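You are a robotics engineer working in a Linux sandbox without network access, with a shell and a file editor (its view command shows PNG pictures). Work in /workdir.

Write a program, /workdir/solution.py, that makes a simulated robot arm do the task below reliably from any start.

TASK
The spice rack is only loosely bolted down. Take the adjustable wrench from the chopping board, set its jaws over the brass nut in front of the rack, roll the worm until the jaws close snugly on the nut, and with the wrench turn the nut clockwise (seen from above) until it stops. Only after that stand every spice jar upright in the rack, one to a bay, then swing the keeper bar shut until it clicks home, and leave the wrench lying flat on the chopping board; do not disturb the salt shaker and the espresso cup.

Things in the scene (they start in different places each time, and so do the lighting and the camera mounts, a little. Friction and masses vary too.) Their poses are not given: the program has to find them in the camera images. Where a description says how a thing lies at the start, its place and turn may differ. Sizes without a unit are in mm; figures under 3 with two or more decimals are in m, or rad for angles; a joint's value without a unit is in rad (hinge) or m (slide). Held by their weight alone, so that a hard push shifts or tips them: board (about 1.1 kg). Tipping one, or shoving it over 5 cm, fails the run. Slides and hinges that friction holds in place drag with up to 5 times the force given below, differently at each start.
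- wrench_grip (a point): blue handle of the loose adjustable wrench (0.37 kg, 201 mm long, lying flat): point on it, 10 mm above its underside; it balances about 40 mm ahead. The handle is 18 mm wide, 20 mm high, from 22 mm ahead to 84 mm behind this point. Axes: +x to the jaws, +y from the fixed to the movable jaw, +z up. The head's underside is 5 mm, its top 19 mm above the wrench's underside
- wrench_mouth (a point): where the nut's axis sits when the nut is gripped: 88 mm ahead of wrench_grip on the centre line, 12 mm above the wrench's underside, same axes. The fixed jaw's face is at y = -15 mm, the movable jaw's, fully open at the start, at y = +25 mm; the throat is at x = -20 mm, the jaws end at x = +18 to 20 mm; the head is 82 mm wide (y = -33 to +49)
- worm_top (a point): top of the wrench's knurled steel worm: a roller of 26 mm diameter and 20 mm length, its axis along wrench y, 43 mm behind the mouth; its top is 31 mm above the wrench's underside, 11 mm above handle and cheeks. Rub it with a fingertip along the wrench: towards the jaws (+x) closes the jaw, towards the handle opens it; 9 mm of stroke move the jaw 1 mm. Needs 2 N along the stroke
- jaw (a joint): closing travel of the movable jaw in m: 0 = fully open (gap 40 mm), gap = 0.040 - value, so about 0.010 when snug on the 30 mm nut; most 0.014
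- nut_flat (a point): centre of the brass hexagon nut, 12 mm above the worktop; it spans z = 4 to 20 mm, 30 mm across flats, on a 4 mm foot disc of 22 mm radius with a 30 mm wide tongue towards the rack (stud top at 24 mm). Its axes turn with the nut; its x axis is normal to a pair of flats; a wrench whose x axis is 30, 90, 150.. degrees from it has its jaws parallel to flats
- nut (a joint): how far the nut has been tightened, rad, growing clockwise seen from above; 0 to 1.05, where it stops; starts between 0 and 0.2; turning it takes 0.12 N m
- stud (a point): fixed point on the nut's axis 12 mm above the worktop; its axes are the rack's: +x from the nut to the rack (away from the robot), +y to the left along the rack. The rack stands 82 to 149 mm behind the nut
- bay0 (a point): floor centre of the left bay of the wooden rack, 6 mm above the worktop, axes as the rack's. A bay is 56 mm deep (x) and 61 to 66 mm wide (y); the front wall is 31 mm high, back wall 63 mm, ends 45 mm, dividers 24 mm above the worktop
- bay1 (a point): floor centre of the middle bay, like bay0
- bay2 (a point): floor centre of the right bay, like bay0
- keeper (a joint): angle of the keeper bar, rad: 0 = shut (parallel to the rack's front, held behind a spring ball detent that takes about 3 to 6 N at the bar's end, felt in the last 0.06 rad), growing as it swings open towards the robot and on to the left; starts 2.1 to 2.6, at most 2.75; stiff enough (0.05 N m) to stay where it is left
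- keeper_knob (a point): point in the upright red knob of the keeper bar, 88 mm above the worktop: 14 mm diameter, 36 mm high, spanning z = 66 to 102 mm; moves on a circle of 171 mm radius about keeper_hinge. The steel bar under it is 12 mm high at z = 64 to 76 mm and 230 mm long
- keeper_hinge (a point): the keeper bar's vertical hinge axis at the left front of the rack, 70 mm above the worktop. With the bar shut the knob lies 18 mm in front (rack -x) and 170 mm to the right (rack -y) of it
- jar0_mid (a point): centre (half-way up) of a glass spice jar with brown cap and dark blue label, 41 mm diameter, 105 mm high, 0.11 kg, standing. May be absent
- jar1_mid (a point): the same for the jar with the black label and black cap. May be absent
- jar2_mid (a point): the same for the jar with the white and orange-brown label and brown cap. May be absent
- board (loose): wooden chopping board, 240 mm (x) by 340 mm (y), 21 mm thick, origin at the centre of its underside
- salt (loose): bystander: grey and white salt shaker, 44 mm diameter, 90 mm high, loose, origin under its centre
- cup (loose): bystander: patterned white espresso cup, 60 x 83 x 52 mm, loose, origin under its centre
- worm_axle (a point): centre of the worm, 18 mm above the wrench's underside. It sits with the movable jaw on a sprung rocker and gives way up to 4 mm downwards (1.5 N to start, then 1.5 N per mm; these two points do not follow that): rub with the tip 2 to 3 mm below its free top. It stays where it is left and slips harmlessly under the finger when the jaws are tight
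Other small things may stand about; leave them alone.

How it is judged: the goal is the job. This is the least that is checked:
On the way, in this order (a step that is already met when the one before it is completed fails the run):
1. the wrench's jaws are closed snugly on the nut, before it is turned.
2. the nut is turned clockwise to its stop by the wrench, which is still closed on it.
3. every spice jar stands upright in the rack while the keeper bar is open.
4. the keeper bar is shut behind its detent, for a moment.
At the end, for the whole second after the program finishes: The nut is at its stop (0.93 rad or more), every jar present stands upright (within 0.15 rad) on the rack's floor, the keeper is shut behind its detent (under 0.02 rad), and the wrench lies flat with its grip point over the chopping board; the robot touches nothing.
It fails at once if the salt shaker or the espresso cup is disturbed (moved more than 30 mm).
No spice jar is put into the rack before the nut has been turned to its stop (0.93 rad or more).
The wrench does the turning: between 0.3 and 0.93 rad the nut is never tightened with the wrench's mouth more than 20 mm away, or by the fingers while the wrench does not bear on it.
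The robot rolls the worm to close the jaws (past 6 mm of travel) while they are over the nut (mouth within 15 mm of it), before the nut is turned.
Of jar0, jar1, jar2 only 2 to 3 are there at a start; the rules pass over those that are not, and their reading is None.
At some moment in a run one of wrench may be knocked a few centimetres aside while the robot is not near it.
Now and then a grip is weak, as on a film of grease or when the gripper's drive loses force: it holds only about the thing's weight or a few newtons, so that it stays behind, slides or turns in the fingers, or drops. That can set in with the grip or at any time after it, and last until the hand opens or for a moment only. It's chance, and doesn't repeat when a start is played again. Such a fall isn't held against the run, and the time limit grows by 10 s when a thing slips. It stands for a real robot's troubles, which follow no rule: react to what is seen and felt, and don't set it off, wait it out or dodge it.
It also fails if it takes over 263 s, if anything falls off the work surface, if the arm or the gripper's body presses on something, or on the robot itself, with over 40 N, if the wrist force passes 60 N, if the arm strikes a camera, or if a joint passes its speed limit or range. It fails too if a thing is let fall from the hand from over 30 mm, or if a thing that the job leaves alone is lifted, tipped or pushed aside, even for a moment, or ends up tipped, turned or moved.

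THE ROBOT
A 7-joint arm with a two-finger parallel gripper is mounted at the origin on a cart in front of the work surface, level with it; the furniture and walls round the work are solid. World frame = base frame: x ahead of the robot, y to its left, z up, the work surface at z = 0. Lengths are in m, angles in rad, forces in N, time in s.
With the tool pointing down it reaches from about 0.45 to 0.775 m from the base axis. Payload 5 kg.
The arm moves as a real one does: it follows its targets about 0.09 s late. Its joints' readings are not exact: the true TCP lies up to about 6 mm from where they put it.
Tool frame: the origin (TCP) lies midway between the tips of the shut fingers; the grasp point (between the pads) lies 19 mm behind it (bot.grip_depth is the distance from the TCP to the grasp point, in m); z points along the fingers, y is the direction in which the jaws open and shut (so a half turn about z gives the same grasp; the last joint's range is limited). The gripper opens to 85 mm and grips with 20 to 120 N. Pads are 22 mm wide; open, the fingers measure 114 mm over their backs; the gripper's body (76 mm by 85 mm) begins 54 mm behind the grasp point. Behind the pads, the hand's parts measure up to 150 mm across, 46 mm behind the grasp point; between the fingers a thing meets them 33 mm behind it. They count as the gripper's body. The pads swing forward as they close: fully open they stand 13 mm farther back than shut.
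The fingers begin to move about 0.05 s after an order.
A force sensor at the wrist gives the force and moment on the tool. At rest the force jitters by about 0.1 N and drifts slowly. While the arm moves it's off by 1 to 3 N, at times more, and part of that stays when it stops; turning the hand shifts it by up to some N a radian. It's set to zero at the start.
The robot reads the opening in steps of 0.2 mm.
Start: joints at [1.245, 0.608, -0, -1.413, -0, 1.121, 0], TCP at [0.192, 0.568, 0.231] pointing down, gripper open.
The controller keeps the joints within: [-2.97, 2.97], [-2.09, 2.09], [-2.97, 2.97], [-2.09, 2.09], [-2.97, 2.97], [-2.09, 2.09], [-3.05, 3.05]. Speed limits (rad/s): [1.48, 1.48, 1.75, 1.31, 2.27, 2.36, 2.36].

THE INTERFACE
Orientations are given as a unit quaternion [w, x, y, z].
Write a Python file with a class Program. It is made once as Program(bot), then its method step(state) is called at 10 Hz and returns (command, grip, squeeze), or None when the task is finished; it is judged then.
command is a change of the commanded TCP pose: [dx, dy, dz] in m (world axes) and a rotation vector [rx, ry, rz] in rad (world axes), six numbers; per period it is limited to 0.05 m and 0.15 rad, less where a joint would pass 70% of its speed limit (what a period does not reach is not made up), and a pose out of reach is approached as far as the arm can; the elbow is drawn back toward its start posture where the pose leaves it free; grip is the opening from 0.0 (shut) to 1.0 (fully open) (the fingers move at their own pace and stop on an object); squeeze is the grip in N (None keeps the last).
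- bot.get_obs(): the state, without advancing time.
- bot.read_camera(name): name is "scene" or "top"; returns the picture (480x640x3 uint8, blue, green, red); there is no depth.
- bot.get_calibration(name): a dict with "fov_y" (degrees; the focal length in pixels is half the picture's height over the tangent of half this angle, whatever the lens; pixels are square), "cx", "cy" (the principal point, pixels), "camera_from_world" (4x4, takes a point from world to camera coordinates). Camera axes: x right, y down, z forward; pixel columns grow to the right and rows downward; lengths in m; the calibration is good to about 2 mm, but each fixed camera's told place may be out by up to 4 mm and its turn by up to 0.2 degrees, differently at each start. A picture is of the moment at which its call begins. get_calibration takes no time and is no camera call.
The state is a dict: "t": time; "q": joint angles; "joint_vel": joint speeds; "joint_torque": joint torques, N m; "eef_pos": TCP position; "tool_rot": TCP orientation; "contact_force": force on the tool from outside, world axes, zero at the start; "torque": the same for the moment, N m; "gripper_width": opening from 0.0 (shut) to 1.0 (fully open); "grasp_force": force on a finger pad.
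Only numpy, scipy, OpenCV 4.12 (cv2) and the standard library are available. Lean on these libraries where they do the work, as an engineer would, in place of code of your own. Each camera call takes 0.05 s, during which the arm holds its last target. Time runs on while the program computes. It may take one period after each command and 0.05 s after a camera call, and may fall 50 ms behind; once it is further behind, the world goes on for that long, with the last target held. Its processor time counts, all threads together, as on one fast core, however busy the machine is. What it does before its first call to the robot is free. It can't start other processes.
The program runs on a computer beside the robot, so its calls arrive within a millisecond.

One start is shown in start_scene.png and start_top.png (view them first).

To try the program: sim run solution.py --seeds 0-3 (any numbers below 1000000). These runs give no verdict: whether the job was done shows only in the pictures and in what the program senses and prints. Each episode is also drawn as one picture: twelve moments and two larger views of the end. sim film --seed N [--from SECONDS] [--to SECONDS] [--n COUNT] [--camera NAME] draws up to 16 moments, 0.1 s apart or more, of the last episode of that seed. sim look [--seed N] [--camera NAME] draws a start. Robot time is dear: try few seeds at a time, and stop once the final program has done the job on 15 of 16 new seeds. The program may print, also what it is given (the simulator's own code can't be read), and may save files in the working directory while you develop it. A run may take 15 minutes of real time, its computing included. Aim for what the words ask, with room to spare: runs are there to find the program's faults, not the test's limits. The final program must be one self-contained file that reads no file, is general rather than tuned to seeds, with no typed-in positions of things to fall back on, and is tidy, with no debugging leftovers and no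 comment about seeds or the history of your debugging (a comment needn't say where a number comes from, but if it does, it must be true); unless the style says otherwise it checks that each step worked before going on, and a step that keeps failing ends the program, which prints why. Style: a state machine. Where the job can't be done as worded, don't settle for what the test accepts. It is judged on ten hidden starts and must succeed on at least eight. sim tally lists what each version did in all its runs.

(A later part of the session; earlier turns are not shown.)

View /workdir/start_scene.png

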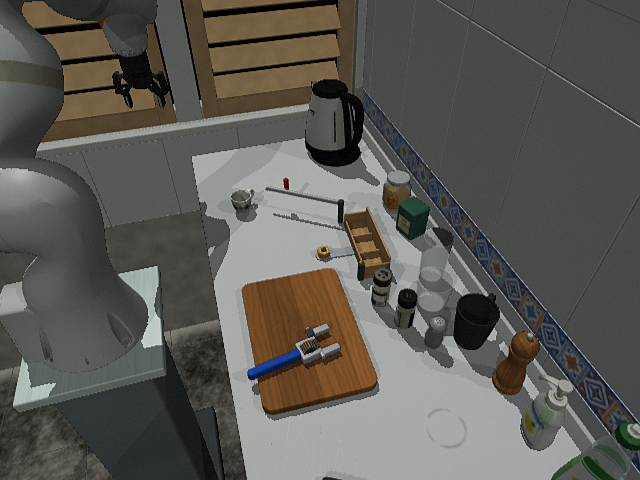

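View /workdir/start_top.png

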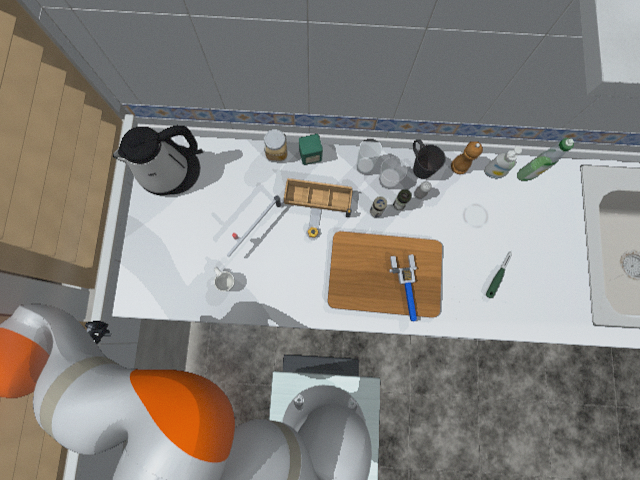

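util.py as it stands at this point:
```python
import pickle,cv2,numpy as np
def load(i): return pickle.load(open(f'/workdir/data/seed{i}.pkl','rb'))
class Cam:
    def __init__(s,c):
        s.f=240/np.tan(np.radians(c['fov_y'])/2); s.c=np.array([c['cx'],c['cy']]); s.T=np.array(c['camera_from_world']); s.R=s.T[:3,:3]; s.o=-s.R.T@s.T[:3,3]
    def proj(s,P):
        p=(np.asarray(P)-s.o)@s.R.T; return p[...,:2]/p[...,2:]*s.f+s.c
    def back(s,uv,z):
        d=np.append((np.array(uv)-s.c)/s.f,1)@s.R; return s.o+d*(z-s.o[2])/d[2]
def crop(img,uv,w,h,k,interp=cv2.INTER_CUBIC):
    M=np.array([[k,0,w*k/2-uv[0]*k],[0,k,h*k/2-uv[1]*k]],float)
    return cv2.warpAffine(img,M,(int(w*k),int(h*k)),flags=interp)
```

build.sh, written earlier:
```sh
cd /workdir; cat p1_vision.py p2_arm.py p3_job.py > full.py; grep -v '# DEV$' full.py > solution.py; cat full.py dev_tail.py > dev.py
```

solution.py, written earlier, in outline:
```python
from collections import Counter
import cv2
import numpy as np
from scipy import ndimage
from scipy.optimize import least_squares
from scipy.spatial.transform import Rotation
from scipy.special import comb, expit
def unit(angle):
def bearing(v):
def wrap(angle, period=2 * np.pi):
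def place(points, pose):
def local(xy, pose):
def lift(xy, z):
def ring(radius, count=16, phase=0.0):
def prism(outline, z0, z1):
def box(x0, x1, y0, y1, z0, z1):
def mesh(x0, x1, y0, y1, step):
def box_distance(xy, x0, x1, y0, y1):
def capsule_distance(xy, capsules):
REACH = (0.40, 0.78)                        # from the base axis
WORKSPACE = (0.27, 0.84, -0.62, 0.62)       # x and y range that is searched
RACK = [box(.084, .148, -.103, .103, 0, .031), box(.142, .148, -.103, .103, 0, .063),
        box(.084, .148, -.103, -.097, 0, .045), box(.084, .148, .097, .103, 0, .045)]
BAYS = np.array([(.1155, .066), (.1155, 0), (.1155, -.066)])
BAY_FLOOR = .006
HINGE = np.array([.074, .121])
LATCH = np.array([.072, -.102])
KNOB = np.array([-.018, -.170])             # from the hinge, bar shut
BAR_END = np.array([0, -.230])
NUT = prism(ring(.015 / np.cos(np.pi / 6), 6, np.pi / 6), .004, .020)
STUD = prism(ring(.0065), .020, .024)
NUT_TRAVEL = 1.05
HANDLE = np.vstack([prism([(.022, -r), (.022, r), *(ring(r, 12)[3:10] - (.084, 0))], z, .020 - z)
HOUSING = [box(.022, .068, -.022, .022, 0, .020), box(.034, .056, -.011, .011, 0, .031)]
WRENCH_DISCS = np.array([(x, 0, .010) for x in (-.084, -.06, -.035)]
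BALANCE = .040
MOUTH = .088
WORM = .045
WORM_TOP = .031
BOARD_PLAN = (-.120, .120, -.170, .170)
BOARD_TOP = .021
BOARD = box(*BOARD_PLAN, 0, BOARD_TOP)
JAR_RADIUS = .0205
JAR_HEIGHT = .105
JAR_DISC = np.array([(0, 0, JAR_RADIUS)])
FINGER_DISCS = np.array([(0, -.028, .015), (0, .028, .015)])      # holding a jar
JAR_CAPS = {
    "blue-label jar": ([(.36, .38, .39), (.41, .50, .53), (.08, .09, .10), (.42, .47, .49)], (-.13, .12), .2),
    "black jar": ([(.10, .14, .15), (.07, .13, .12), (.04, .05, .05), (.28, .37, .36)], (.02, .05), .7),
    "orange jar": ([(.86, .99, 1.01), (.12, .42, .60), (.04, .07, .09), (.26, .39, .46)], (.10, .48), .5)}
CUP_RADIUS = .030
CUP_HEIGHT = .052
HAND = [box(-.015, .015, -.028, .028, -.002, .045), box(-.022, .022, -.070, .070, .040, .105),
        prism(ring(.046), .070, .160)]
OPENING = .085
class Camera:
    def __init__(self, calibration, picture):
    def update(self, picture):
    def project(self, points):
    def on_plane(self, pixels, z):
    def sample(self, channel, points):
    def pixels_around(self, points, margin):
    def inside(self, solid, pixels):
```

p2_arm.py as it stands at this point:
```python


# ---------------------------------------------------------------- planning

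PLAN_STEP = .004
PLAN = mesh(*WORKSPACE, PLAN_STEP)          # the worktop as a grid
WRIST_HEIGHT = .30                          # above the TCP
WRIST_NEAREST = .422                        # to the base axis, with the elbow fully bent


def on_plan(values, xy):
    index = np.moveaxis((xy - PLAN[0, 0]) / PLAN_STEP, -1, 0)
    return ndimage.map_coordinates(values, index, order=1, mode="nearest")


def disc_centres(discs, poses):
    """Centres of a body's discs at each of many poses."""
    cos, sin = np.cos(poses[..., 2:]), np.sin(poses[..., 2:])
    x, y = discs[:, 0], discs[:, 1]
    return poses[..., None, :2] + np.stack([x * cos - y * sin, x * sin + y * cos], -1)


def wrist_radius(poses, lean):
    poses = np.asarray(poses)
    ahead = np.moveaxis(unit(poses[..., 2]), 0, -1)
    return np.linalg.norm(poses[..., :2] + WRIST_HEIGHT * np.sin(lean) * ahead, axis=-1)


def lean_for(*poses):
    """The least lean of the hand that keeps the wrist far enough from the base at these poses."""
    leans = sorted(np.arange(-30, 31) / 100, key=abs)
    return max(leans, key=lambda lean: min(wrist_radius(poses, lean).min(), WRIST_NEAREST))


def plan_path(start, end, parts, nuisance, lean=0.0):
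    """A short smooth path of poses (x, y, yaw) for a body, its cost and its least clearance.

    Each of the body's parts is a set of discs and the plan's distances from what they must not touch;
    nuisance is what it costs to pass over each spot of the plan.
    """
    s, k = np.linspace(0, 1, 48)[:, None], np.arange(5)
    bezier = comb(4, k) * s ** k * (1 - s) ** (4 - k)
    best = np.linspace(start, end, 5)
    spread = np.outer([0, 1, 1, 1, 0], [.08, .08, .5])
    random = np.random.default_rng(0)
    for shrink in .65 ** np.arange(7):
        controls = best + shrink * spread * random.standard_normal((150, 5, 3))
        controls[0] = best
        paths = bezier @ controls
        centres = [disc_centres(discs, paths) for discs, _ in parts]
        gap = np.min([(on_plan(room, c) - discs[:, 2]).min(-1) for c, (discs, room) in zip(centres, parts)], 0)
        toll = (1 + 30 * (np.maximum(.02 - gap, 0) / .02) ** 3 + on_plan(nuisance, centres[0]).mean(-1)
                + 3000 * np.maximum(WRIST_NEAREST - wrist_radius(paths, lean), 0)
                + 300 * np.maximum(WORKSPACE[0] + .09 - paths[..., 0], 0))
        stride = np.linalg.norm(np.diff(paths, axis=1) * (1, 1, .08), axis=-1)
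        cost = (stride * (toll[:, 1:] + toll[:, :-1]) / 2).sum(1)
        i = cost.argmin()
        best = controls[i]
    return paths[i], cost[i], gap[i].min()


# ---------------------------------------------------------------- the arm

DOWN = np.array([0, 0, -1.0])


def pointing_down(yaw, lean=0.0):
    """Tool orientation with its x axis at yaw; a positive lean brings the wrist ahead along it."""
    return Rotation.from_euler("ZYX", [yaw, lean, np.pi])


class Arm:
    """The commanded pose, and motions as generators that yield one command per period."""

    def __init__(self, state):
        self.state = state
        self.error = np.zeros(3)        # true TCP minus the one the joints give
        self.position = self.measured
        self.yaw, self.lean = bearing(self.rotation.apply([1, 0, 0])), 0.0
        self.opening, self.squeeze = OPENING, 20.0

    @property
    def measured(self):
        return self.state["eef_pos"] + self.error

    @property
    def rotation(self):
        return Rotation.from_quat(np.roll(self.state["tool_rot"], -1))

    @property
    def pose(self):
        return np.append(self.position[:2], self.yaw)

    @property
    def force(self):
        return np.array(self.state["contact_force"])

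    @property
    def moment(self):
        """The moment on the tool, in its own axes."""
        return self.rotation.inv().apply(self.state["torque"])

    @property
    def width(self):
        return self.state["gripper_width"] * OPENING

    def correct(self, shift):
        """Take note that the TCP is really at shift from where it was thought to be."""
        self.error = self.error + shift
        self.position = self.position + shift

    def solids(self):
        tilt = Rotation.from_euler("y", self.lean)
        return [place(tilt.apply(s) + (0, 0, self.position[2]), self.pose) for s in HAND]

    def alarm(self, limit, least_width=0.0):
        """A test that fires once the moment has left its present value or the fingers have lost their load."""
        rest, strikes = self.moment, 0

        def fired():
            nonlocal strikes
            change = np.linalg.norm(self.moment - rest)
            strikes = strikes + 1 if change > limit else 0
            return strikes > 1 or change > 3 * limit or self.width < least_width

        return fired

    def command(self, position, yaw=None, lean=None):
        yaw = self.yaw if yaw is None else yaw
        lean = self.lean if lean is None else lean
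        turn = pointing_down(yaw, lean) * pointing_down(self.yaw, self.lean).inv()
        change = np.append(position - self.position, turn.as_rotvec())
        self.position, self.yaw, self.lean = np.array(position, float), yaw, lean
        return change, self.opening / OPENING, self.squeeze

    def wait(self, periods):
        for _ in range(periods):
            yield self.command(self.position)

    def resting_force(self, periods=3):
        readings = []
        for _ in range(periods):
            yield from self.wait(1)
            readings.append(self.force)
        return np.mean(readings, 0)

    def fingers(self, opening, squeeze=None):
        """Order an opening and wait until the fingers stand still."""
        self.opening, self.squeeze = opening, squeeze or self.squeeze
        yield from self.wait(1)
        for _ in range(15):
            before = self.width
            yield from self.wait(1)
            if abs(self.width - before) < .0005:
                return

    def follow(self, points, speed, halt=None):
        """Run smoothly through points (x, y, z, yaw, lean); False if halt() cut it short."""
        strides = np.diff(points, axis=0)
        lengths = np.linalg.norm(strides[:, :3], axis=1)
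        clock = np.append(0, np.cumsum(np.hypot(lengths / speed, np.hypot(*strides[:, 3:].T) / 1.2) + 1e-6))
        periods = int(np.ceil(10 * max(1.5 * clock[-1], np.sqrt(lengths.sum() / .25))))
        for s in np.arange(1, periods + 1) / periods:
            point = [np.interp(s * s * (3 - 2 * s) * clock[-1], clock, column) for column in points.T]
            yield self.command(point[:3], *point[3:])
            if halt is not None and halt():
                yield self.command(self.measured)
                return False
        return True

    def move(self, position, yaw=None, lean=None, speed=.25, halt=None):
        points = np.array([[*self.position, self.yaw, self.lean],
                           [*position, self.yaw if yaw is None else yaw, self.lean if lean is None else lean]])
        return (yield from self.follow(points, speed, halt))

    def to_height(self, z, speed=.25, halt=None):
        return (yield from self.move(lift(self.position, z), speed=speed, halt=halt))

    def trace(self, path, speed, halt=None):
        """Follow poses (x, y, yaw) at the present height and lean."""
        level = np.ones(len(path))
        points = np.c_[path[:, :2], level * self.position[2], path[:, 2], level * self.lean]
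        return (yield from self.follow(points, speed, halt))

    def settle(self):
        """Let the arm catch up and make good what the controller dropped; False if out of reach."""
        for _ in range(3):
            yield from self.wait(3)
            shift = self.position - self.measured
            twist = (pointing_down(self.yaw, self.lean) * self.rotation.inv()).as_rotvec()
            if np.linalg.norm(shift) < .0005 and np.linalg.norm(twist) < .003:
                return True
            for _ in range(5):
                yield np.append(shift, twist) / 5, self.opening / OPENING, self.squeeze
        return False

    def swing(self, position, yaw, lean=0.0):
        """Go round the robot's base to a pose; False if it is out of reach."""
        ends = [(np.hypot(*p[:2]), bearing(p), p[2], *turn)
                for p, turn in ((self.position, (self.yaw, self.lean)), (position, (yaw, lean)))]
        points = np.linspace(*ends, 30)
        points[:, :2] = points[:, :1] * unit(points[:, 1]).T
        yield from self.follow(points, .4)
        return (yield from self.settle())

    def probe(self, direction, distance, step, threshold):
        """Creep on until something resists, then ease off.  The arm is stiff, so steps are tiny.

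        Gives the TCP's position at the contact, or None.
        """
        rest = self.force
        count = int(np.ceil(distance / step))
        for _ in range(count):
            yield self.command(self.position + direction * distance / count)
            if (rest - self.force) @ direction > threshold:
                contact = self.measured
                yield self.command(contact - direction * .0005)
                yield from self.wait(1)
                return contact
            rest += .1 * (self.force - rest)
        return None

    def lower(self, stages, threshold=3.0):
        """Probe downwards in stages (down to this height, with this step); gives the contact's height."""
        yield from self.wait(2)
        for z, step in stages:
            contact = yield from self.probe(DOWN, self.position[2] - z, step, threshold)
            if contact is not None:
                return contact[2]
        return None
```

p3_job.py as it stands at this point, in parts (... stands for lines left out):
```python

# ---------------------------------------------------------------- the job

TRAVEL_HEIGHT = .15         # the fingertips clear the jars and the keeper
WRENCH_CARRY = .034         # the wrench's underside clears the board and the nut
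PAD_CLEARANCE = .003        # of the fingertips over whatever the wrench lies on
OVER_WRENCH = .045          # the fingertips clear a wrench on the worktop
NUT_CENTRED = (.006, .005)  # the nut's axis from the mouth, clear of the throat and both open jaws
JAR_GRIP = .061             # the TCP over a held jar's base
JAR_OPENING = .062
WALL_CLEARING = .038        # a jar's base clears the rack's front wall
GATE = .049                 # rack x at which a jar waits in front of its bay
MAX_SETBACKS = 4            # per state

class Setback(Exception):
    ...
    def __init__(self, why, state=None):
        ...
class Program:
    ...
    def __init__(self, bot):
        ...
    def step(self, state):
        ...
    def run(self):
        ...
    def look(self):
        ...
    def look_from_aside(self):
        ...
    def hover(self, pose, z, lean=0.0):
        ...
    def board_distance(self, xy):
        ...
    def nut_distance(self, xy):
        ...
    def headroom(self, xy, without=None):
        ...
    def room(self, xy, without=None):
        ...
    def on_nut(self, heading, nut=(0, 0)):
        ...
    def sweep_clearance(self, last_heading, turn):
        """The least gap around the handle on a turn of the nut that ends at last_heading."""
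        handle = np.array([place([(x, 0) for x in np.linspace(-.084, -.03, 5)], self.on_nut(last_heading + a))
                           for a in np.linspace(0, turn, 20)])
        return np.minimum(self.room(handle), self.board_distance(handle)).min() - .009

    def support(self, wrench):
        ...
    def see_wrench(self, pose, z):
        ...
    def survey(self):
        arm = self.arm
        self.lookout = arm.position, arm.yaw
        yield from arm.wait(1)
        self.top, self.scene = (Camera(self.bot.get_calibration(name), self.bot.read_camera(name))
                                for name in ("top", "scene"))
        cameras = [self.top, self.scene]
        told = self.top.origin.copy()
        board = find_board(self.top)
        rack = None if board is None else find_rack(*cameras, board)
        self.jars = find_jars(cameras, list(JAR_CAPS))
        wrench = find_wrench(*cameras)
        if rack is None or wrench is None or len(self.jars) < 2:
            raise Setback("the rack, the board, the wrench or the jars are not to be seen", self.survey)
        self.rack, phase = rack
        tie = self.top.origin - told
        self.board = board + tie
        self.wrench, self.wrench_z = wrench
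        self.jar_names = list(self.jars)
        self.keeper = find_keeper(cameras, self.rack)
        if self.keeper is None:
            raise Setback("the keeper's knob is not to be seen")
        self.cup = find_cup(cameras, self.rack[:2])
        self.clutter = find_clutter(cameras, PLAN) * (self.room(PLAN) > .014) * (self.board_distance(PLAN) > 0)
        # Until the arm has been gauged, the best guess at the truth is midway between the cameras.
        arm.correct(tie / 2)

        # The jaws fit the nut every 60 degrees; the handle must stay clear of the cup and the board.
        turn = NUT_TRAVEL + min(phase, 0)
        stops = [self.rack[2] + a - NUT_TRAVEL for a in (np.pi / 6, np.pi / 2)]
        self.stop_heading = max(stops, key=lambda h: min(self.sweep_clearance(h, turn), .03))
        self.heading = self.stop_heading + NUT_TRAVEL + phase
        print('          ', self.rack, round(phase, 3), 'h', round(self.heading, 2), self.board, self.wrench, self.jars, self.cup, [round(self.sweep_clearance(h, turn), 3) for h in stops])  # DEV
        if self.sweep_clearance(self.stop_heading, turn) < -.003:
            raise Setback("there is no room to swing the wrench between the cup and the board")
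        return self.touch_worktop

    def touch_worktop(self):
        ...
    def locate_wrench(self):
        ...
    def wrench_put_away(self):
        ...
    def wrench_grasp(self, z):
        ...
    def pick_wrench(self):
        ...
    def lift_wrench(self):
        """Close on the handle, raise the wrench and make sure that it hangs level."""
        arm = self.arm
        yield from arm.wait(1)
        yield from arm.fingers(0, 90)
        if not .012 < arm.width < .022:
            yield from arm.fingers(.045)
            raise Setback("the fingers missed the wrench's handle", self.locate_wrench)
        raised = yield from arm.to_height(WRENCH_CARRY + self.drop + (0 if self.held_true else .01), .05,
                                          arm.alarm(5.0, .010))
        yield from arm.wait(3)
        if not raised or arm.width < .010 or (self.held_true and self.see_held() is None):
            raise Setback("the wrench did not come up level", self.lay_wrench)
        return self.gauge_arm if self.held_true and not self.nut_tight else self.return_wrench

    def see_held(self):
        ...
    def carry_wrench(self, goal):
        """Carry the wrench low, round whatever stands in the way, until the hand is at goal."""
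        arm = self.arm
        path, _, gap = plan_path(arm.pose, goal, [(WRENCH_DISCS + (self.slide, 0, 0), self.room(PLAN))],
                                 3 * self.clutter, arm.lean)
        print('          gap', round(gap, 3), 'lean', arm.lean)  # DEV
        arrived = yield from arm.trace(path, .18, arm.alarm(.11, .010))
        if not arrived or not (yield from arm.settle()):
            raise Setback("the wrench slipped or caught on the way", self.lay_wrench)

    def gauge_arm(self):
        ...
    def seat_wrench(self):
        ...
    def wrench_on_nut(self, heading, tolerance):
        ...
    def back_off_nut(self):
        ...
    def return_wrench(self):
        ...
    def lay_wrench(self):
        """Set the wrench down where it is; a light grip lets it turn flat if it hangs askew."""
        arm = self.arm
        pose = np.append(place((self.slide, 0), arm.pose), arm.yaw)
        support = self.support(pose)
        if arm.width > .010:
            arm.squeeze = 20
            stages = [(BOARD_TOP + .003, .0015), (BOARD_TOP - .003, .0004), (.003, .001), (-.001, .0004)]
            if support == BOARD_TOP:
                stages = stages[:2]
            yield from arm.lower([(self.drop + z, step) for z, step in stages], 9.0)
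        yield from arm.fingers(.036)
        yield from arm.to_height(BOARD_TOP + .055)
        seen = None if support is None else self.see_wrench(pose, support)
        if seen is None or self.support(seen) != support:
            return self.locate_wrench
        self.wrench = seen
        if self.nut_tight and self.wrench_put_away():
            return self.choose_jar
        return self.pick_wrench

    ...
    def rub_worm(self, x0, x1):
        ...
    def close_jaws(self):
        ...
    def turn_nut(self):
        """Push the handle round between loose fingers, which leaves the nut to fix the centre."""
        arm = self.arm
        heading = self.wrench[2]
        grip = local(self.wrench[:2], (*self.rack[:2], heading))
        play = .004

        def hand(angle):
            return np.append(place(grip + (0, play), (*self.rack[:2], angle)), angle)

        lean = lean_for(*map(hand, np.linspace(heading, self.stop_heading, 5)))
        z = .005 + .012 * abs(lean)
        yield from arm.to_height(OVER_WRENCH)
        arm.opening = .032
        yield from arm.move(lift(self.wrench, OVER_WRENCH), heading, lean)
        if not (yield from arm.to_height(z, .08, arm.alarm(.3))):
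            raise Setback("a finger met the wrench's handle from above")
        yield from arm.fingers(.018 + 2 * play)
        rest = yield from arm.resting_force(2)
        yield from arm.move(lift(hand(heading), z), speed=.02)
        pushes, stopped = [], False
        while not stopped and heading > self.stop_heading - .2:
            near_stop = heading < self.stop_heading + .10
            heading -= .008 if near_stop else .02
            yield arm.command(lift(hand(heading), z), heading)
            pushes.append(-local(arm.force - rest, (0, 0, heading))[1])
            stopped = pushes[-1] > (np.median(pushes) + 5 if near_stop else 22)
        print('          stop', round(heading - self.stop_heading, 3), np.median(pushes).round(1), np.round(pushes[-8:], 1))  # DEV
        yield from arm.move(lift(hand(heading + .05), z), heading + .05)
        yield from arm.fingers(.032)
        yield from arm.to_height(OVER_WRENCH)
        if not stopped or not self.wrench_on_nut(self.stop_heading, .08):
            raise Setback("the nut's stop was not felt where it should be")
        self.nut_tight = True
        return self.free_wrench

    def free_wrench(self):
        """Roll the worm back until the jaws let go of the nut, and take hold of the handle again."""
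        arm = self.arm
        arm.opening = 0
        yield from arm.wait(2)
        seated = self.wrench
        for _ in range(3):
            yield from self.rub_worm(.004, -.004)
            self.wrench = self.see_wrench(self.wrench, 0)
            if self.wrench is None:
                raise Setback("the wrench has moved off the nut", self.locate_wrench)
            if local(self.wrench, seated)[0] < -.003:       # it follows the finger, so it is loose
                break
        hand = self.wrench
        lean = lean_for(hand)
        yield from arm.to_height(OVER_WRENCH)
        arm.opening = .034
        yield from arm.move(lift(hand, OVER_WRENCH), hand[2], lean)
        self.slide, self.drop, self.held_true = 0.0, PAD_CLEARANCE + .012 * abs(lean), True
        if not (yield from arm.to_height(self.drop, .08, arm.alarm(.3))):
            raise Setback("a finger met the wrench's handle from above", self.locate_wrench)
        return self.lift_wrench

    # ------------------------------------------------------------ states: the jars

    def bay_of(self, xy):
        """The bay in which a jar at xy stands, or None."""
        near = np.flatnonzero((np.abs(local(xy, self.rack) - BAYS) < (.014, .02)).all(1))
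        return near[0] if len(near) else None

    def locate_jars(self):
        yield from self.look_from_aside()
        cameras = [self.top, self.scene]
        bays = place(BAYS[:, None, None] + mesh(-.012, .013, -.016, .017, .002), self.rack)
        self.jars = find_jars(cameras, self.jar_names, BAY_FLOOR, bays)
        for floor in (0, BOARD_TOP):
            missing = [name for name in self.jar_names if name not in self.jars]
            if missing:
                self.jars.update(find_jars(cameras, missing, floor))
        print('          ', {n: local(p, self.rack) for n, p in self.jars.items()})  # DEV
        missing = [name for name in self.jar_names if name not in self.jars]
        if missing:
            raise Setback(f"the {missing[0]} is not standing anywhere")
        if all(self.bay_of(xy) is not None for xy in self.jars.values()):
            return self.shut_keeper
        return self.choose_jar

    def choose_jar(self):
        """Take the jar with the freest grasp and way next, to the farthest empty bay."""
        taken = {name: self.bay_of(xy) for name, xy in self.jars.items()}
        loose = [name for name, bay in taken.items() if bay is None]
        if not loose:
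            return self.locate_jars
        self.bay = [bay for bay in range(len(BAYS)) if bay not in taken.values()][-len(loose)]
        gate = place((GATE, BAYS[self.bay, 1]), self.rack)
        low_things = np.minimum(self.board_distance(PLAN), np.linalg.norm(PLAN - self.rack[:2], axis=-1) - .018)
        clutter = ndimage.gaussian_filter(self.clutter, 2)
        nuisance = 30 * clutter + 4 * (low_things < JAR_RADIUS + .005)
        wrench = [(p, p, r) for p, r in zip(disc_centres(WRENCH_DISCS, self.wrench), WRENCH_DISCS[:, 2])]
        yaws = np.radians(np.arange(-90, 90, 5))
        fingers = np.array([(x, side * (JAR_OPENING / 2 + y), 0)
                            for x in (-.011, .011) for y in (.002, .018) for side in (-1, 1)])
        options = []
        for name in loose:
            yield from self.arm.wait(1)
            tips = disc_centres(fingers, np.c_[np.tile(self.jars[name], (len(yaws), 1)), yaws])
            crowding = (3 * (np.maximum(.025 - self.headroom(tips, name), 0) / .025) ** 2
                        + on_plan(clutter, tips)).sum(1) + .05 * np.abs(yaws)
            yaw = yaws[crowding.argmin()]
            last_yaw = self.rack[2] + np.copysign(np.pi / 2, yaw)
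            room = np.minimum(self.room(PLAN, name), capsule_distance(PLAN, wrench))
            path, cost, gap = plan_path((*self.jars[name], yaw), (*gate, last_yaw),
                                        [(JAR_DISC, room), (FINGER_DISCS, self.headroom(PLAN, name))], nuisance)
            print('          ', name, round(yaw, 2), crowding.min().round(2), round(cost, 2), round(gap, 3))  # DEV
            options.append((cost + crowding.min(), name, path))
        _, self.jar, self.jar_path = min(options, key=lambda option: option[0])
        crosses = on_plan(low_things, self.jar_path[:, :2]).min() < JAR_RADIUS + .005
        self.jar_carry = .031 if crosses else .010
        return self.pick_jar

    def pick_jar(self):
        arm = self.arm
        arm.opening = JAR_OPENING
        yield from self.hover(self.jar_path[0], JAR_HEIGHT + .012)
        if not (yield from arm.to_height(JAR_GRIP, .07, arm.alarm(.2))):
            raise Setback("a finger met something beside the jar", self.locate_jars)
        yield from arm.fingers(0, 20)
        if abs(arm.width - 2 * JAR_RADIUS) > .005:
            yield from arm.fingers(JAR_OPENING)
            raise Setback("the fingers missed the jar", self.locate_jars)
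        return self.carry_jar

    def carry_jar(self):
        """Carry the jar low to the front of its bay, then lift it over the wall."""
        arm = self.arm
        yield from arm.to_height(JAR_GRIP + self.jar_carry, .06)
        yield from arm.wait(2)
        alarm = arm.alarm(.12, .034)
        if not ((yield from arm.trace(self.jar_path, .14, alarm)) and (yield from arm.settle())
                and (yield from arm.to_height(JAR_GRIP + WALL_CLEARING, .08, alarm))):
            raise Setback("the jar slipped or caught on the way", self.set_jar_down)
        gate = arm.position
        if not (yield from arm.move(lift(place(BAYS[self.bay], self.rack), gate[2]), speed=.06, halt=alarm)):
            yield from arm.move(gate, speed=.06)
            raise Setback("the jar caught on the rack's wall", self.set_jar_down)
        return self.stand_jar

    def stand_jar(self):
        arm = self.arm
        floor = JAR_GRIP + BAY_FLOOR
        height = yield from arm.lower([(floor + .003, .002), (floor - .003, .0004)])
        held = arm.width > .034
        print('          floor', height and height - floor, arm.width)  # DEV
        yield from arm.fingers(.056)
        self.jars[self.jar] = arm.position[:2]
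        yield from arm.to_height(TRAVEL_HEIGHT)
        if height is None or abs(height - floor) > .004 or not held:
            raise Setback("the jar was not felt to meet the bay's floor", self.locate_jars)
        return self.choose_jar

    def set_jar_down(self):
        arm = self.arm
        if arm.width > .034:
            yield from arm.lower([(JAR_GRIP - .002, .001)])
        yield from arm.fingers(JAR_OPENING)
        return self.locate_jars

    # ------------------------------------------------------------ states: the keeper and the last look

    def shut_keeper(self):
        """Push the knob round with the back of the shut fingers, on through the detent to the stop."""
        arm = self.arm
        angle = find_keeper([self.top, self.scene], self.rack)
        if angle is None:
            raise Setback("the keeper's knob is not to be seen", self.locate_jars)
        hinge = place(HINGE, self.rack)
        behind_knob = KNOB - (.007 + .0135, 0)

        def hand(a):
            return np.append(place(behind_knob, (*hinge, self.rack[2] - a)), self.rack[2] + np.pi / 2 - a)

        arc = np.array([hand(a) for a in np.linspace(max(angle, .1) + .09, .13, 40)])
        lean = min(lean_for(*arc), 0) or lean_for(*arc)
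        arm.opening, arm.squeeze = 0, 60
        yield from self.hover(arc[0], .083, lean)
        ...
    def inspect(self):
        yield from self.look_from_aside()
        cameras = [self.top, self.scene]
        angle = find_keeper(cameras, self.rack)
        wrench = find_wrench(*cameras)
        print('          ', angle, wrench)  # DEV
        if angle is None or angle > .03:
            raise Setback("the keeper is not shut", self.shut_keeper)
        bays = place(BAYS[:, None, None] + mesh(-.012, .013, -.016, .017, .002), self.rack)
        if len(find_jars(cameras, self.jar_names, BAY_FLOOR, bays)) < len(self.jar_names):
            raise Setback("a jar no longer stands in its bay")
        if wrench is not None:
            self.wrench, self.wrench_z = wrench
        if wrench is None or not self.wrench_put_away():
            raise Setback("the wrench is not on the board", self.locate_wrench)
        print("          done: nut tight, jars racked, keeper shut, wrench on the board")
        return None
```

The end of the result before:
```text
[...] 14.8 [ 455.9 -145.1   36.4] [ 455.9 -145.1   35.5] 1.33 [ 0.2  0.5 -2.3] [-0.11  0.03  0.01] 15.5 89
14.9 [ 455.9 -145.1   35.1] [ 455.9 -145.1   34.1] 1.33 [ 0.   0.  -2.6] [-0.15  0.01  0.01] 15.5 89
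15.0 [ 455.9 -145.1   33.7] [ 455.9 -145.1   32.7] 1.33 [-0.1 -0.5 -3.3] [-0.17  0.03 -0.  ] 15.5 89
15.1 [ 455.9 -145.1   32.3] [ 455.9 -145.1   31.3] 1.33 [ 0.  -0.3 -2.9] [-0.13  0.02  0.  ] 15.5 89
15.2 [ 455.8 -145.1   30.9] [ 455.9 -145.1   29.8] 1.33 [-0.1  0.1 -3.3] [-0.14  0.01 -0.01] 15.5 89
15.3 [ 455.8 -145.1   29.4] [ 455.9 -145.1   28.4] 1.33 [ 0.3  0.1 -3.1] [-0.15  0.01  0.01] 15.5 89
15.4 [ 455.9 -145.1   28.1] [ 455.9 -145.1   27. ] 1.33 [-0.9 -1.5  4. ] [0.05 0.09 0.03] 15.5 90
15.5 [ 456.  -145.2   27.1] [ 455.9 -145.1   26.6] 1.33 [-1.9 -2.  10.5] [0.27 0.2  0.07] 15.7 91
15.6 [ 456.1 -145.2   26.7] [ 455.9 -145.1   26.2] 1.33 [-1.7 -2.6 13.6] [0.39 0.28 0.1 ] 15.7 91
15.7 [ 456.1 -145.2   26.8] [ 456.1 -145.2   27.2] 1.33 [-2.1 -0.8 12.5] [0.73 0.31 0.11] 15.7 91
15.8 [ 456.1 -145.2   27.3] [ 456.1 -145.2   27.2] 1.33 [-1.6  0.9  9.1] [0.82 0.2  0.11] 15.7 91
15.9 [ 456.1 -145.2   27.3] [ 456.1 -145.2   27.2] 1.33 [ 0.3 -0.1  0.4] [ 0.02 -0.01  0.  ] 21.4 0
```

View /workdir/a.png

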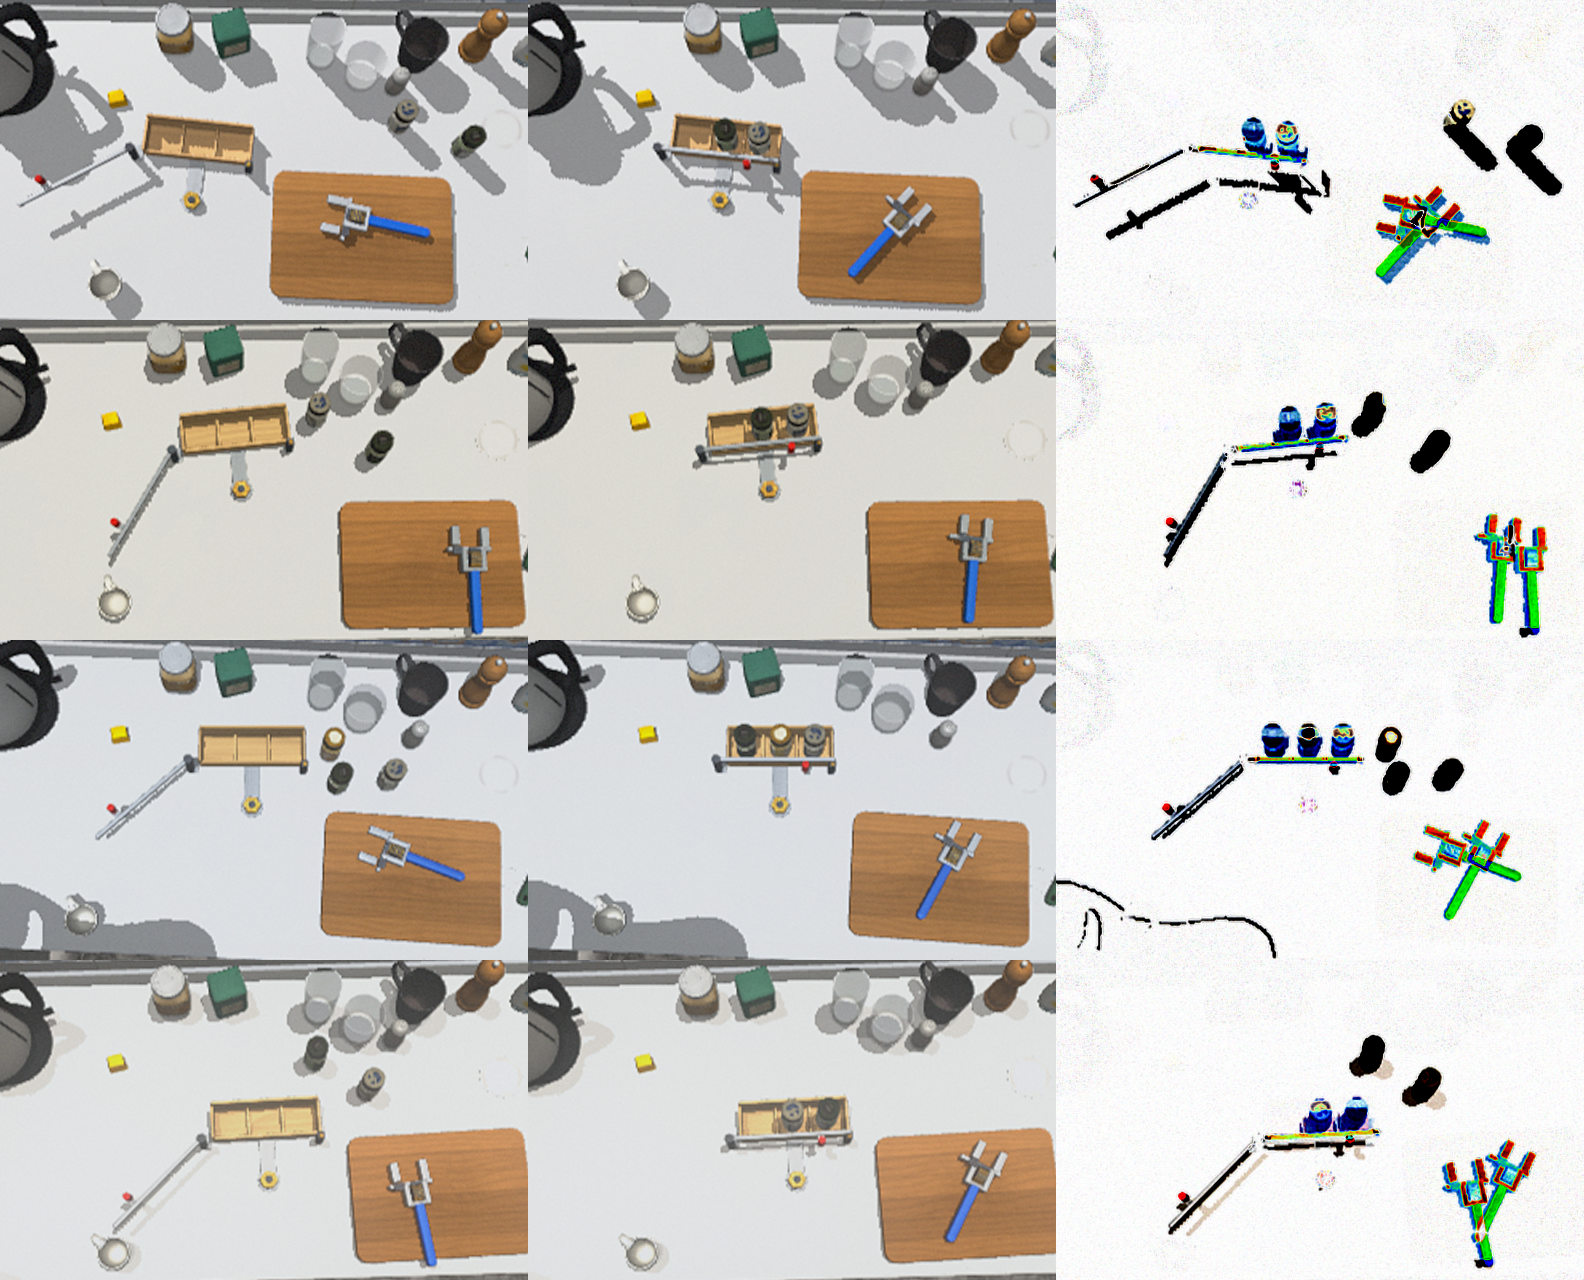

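```bash
cd /workdir; cat > sub.py <<'E'
def sub(f,pairs):
    s=open(f).read()
    for a,b in pairs:
        assert a in s,a
        s=s.replace(a,b)
    open(f,'w').write(s)
def between(f,a,b,new):
    s=open(f).read(); i=s.index(a); j=s.index(b,i); open(f,'w').write(s[:i]+new+s[j:])
E
python3 - <<'E'
from sub import *
sub('p2_arm.py',[("def plan_path(start, end, parts, nuisance, lean=0.0):","def plan_path(start, end, parts, nuisance, margin, lean=0.0):"),
("30 * (np.maximum(.02 - gap, 0) / .02) ** 3","30 * np.maximum(1 - gap / margin, 0) ** 3"),
("its cost and its least clearance.","its cost and whether it is free."),
("nuisance is what it costs to pass over each spot of the plan.","nuisance is what it costs to pass over each spot of the plan, margin the clearance aimed at."),
("    return paths[i], cost[i], gap[i].min()","    return paths[i], cost[i], gap[i].min() > min(gap[i, 0], gap[i, -1], .005) - .002"),
])
sub('p3_job.py',[("NUT_CENTRED = (.006, .005)","NUT_CENTRED = (.004, .005)"),
('''        handle = np.array([place([(x, 0) for x in np.linspace(-.084, -.03, 5)], self.on_nut(last_heading + a))
                           for a in np.linspace(0, turn, 20)])
''','''        poses = [self.on_nut(last_heading + a) for a in np.linspace(-.05, turn, 20)]
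        poses.append(self.on_nut(last_heading + turn, NUT_CENTRED))
        handle = np.array([place([(x, 0) for x in np.linspace(-.084, -.03, 5)], pose) for pose in poses])
'''),
("turn) < -.003:","turn) < -.004:"),
("arm.fingers(0, 90)","arm.fingers(0, 60)"),
('''        path, _, gap = plan_path(''','''        path, _, free = plan_path('''),
('''                                 3 * self.clutter, arm.lean)
        print('          gap', round(gap, 3), 'lean', arm.lean)  # DEV
''','''                                  3 * self.clutter, .02, arm.lean)
        if not free:
            raise Setback("there is no free way for the wrench", self.lay_wrench)
'''),
('''a light grip lets it turn flat if it hangs askew.''','''if it hangs askew, that turns it flat in the fingers.'''),
('''            arm.squeeze = 20
            stages = [(BOARD_TOP + .003, .0015), (BOARD_TOP - .003, .0004), (.003, .001), (-.001, .0004)]
            if support == BOARD_TOP:
                stages = stages[:2]
            yield from arm.lower([(self.drop + z, step) for z, step in stages], 9.0)
''','''            yield from arm.lower([(self.drop + (support or 0) - .001, .0005)], 12.0)
'''),
('''            stopped = pushes[-1] > (np.median(pushes) + 5 if near_stop else 22)
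''','''            stopped = pushes[-1] > 22 or (near_stop and min(pushes[-2:]) > np.median(pushes) + 4)
'''),
('''        if not stopped or not self.wrench_on_nut(self.stop_heading, .08):
            raise Setback("the nut's stop was not felt where it should be")
''','''        if not self.wrench_on_nut(heading + .05, .2):
            raise Setback("the wrench has come off the nut")
        beyond = self.stop_heading - self.wrench[2]
        if beyond > .1:
            raise Setback("the wrench has slipped round the nut")
        if not stopped or beyond < -.05:
            raise Setback("the nut has not been brought to its stop", self.turn_nut)
'''),
('''        for _ in range(3):
            yield from self.rub_worm(.004, -.004)''','''        for _ in range(4):
            yield from self.rub_worm(.003, -.003)'''),
("[0] < -.003:       #","[0] < -.002:       #"),
('''        for floor in (0, BOARD_TOP):
            missing = [name for name in self.jar_names if name not in self.jars]
            if missing:
                self.jars.update(find_jars(cameras, missing, floor))
''','''        for floor in (0, BOARD_TOP):
            missing = [name for name in self.jar_names if name not in self.jars]
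            if missing:
                self.jars.update(find_jars(cameras, missing, floor))
'''),
("angle > .03:","angle > .025:"),
('''        bays = place(BAYS[:, None, None] + mesh(-.012, .013, -.016, .017, .002), self.rack)
        if len(find_jars(cameras, self.jar_names, BAY_FLOOR, bays)) <''','''        self.keeper = angle
        if len(self.racked_jars()) <'''),
('''        cameras = [self.top, self.scene]
        bays = place(BAYS[:, None, None] + mesh(-.012, .013, -.016, .017, .002), self.rack)
        self.jars = find_jars(cameras, self.jar_names, BAY_FLOOR, bays)
''','''        self.jars = self.racked_jars()
'''),
("find_jars(cameras, missing, floor)","find_jars([self.top, self.scene], missing, floor)"),
('''    def locate_jars(self):''','''    def racked_jars(self):
        """The jars that stand upright in a bay in the latest pictures."""
        bays = place(BAYS[:, None, None] + mesh(-.012, .013, -.016, .017, .002), self.rack)
        return find_jars([self.top, self.scene], self.jar_names, BAY_FLOOR, bays)

    def locate_jars(self):'''),
('''            last_yaw = self.rack[2] + np.copysign(np.pi / 2, yaw)
''',''),
('''            path, cost, gap = plan_path((*self.jars[name], yaw), (*gate, last_yaw),
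                                        [(JAR_DISC, room), (FINGER_DISCS, self.headroom(PLAN, name))], nuisance)
''','''            parts = [(JAR_DISC, room), (FINGER_DISCS, self.headroom(PLAN, name))]
            path, cost, free = plan_path((*self.jars[name], yaw), (*gate, self.rack[2]), parts, nuisance, .013)
'''),
("round(cost, 2), round(gap, 3))","round(cost, 2), free)"),
('''            options.append((cost + crowding.min(), name, path))
        _, self.jar, self.jar_path = min(options, key=lambda option: option[0])
        crosses = on_plan(low_things, self.jar_path[:, :2]).min() < JAR_RADIUS + .005
        self.jar_carry = .031 if crosses else .010
''','''            if not free:
                height = JAR_HEIGHT + .015
            elif on_plan(low_things, path[:, :2]).min() < JAR_RADIUS + .004:
                height = BOARD_TOP + .010
            else:
                height = .010
            options.append((cost + crowding.min() + 10 * height, name, path, height))
        _, self.jar, self.jar_path, self.jar_carry = min(options, key=lambda option: option[0])
'''),
])
between('p3_job.py','    def pick_jar','    def stand_jar','''    def pick_jar(self):
        arm = self.arm
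        floor = BOARD_TOP if self.board_distance(self.jars[self.jar]) < 0 else 0.0
        arm.opening = JAR_OPENING
        yield from self.hover(self.jar_path[0], floor + JAR_HEIGHT + .012)
        if not (yield from arm.to_height(floor + JAR_GRIP, .07, arm.alarm(.2))):
            raise Setback("a finger met something beside the jar", self.locate_jars)
        return self.lift_jar

    def lift_jar(self):
        """Grip the jar deep between the fingers and feel that its weight comes along."""
        arm = self.arm
        low = arm.position[2]
        yield from arm.wait(2)
        empty = yield from arm.resting_force(5)
        yield from arm.fingers(0, 20)
        if abs(arm.width - 2 * JAR_RADIUS) > .005:
            yield from arm.fingers(JAR_OPENING)
            raise Setback("the fingers missed the jar", self.locate_jars)
        yield from arm.to_height(low + .010, .04)
        yield from arm.wait(2)
        weight = (empty - (yield from arm.resting_force(5)))[2]
        print('          weight', round(weight, 2))  # DEV
        if weight < .4:
            yield from arm.lower([(low, .001)])
            yield from arm.fingers(JAR_OPENING)
            yield from arm.to_height(low)
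            raise Setback("the jar stayed behind", self.lift_jar)
        return self.carry_jar

    def carry_jar(self):
        """Carry the jar low, between a leading and a trailing finger, to the front of its bay."""
        arm = self.arm
        alarm = arm.alarm(.09, .034)
        if not (yield from arm.to_height(JAR_GRIP + self.jar_carry, .06, alarm)):
            raise Setback("the jar slipped", self.set_jar_down)
        if not (yield from arm.trace(self.jar_path, .11, alarm)):
            # A jar that has trailed on the worktop leans; going back a little rights it.
            behind = self.jar_path[:np.linalg.norm(self.jar_path[:, :2] - arm.position[:2], axis=1).argmin() + 1]
            back = behind[np.abs(np.linalg.norm(behind[:, :2] - arm.position[:2], axis=1) - .012).argmin()]
            yield from arm.move(lift(back, arm.position[2]), speed=.04)
            raise Setback("the jar slipped or caught on the way", self.set_jar_down)
        return self.cross_wall

    def cross_wall(self):
        """Turn the fingers clear of the neighbouring bays and lift the jar over the rack's front wall."""
        arm = self.arm
        alarm = arm.alarm(.09, .034)
        gate = lift(arm.position, JAR_GRIP + WALL_CLEARING)
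        bay = lift(place(BAYS[self.bay], self.rack), gate[2])
        if not ((yield from arm.move(arm.position, self.rack[2] + np.pi / 2, halt=alarm))
                and (yield from arm.settle()) and (yield from arm.move(gate, speed=.08, halt=alarm))):
            raise Setback("the jar slipped in front of the rack", self.set_jar_down)
        if not (yield from arm.move(gate + .35 * (bay - gate), speed=.03, halt=alarm)):
            yield from arm.move(gate, speed=.04)
            raise Setback("the jar caught on the rack's wall", self.set_jar_down)
        yield from arm.move(bay, speed=.07)
        return self.stand_jar

''')
sub('p3_job.py',[("arm.lower([(floor + .003, .002), (floor - .003, .0004)])","arm.lower([(floor + .003, .0015), (floor - .003, .0004)])")])
E
sh build.sh; cat > t16.py <<'E'
from util import load
import solution as So, numpy as np, io, contextlib
class Bot:
    def __init__(s,d): s.d=d
    def read_camera(s,n): return s.d[n][0]
    def get_calibration(s,n): return s.d[n][1]
for i in range(40):
    d=load(i); p=So.Program(Bot(d))
    with contextlib.redirect_stdout(io.StringIO()) as o: p.step(d['st']); p.step(d['st'])
    turn=p.heading-p.stop_heading
    line=f"{i} h {p.heading:.2f} clr {[round(p.sweep_clearance(p.rack[2]+a-1.05,turn)*1e3) for a in(np.pi/6,np.pi/2)]} {'GIVEUP' if 'giving' in o.getvalue() else ''}"
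    p.wrench=np.append(p.board[:2],-.5)
    for k in range(len(p.jars)):
        list(p.choose_jar()); L=np.linalg.norm(np.diff(p.jar_path[:,:2],axis=0),axis=1).sum()
        line+=f' | {p.jar[:4]} z{p.jar_carry:.3f} L{L:.2f} yaw{p.jar_path[0,2]:.1f} gap{p.room(p.jar_path[:,:2],p.jar).min()*1e3-20.5:.0f}'
        p.jars[p.jar]=So.place(So.BAYS[p.bay],p.rack)
    print(line)
E
OMP_NUM_THREADS=1 python3 t16.py
```

```text
0 h 0.23 clr [35, 75]  | oran z0.010 L0.25 yaw0.2 gap13 | blue z0.010 L0.31 yaw0.0 gap11
1 h 0.57 clr [78, 9]  | blac z0.010 L0.27 yaw0.0 gap14 | blue z0.010 L0.20 yaw-0.2 gap13
2 h 0.32 clr [82, 61]  | oran z0.010 L0.28 yaw0.7 gap12 | blac z0.010 L0.31 yaw0.3 gap11
3 h 0.36 clr [103, -1]  | blue z0.010 L0.30 yaw0.3 gap14 | oran z0.010 L0.30 yaw0.0 gap13
4 h 0.24 clr [71, 13]  | blue z0.010 L0.35 yaw0.0 gap13 | oran z0.010 L0.33 yaw0.0 gap12 | blac z0.010 L0.39 yaw0.0 gap11
5 h 0.29 clr [64, 57]  | oran z0.010 L0.28 yaw-1.0 gap15 | blac z0.010 L0.30 yaw1.1 gap13
6 h 0.32 clr [39, 73]  | blue z0.010 L0.32 yaw0.0 gap12 | blac z0.010 L0.35 yaw0.0 gap11
7 h 0.27 clr [84, -39]  | blac z0.031 L0.22 yaw-0.3 gap12 | oran z0.031 L0.27 yaw0.0 gap9
8 h 0.48 clr [46, -40]  | blue z0.031 L0.22 yaw-0.7 gap15 | blac z0.010 L0.25 yaw0.0 gap10
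9 h 0.44 clr [44, 30]  | blac z0.010 L0.32 yaw0.0 gap12 | oran z0.010 L0.33 yaw0.0 gap12 | blue z0.010 L0.37 yaw0.0 gap12
10 h 0.31 clr [42, 68]  | blac z0.010 L0.32 yaw1.0 gap13 | oran z0.010 L0.34 yaw-0.8 gap12 | blue z0.010 L0.32 yaw0.9 gap12
11 h 0.30 clr [11, -28]  | blac z0.031 L0.56 yaw0.0 gap14 | blue z0.031 L0.38 yaw0.0 gap13
12 h 1.36 clr [-30, 68]  | blue z0.010 L0.35 yaw0.0 gap12 | blac z0.010 L0.45 yaw-0.6 gap12 | oran z0.010 L0.47 yaw0.0 gap12
13 h 0.34 clr [108, 40]  | blac z0.010 L0.27 yaw-0.9 gap14 | blue z0.010 L0.26 yaw0.7 gap12 | oran z0.010 L0.28 yaw0.0 gap12
14 h 0.42 clr [50, -51]  | blue z0.031 L0.21 yaw-1.1 gap15 | oran z0.031 L0.20 yaw0.8 gap9
15 h 1.34 clr [-27, 49]  | blac z0.010 L0.38 yaw0.0 gap12 | oran z0.010 L0.44 yaw0.0 gap11
16 h 1.44 clr [29, 63]  | blac z0.010 L0.33 yaw-0.5 gap14 | oran z0.010 L0.35 yaw0.0 gap12
17 h 0.44 clr [55, -23]  | blue z0.010 L0.23 yaw0.0 gap14 | blac z0.010 L0.34 yaw0.0 gap12
18 h 1.37 clr [-22, 65]  | blac z0.010 L0.31 yaw0.0 gap13 | blue z0.010 L0.49 yaw0.0 gap11
19 h 0.26 clr [32, -78]  | blue z0.031 L0.24 yaw-1.0 gap11 | oran z0.031 L0.24 yaw0.8 gap9
20 h 0.46 clr [70, -29]  | blac z0.031 L0.26 yaw-1.3 gap14 | oran z0.031 L0.25 yaw-1.0 gap13
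21 h 1.34 clr [-26, 69]  | blac z0.010 L0.40 yaw1.0 gap14 | oran z0.010 L0.43 yaw-0.3 gap12 | blue z0.010 L0.52 yaw0.0 gap13
22 h 0.46 clr [60, -30]  | oran z0.010 L0.24 yaw0.5 gap12 | blac z0.010 L0.32 yaw-1.1 gap15 | blue z0.010 L0.33 yaw0.0 gap13
23 h 0.36 clr [83, 62]  | blue z0.010 L0.42 yaw-1.4 gap14 | oran z0.010 L0.37 yaw0.3 gap14 | blac z0.031 L0.39 yaw0.5 gap13
24 h 1.55 clr [12, 35]  | oran z0.010 L0.33 yaw0.0 gap12 | blac z0.010 L0.48 yaw0.0 gap13 | blue z0.010 L0.55 yaw0.0 gap11
25 h 1.52 clr [19, 41]  | oran z0.031 L0.39 yaw-1.0 gap15 | blac z0.031 L0.48 yaw-1.0 gap15 | blue z0.010 L0.33 yaw0.7 gap13
26 h 0.53 clr [40, -32]  | blac z0.010 L0.24 yaw0.3 gap13 | oran z0.010 L0.24 yaw-0.1 gap15 | blue z0.010 L0.22 yaw0.0 gap12
27 h 0.32 clr [70, -2]  | blue z0.010 L0.31 yaw0.8 gap12 | blac z0.031 L0.34 yaw-0.3 gap13
28 h 0.35 clr [37, -58]  | oran z0.010 L0.25 yaw0.0 gap13 | blac z0.010 L0.28 yaw0.0 gap13
29 h 0.33 clr [23, 1]  | oran z0.010 L0.44 yaw0.0 gap15 | blac z0.031 L0.59 yaw0.0 gap12
30 h 0.35 clr [10, -65]  | oran z0.010 L0.27 yaw0.5 gap11 | blue z0.010 L0.29 yaw-0.8 gap12
31 h 0.40 clr [66, 40]  | blue z0.010 L0.25 yaw0.0 gap14 | blac z0.010 L0.34 yaw0.1 gap13
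32 h 1.48 clr [6, 12]  | blac z0.010 L0.36 yaw0.0 gap12 | blue z0.031 L0.64 yaw1.0 gap13
33 h 1.45 clr [-29, 60]  | blac z0.010 L0.34 yaw-0.7 gap14 | oran z0.010 L0.43 yaw-0.4 gap12
34 h 0.38 clr [82, -27]  | blue z0.031 L0.30 yaw0.1 gap15 | blac z0.031 L0.36 yaw0.2 gap13
35 h 0.43 clr [71, 74]  | oran z0.010 L0.33 yaw0.8 gap13 | blue z0.010 L0.38 yaw0.0 gap14 | blac z0.010 L0.42 yaw0.0 gap13
36 h 1.47 clr [-29, 4]  | oran z0.010 L0.41 yaw0.5 gap14 | blue z0.010 L0.30 yaw-0.4 gap13
37 h 1.61 clr [-27, 51]  | oran z0.010 L0.35 yaw0.2 gap13 | blac z0.010 L0.37 yaw0.0 gap15 | blue z0.010 L0.43 yaw0.0 gap12
38 h 0.48 clr [68, -22]  | blue z0.010 L0.31 yaw0.4 gap14 | oran z0.010 L0.29 yaw0.5 gap12 | blac z0.010 L0.41 yaw0.0 gap12
39 h 1.43 clr [1, 3]  | blac z0.031 L0.37 yaw0.4 gap12 | blue z0.010 L0.41 yaw-0.5 gap14 | oran z0.010 L0.41 yaw0.0 gap13
```

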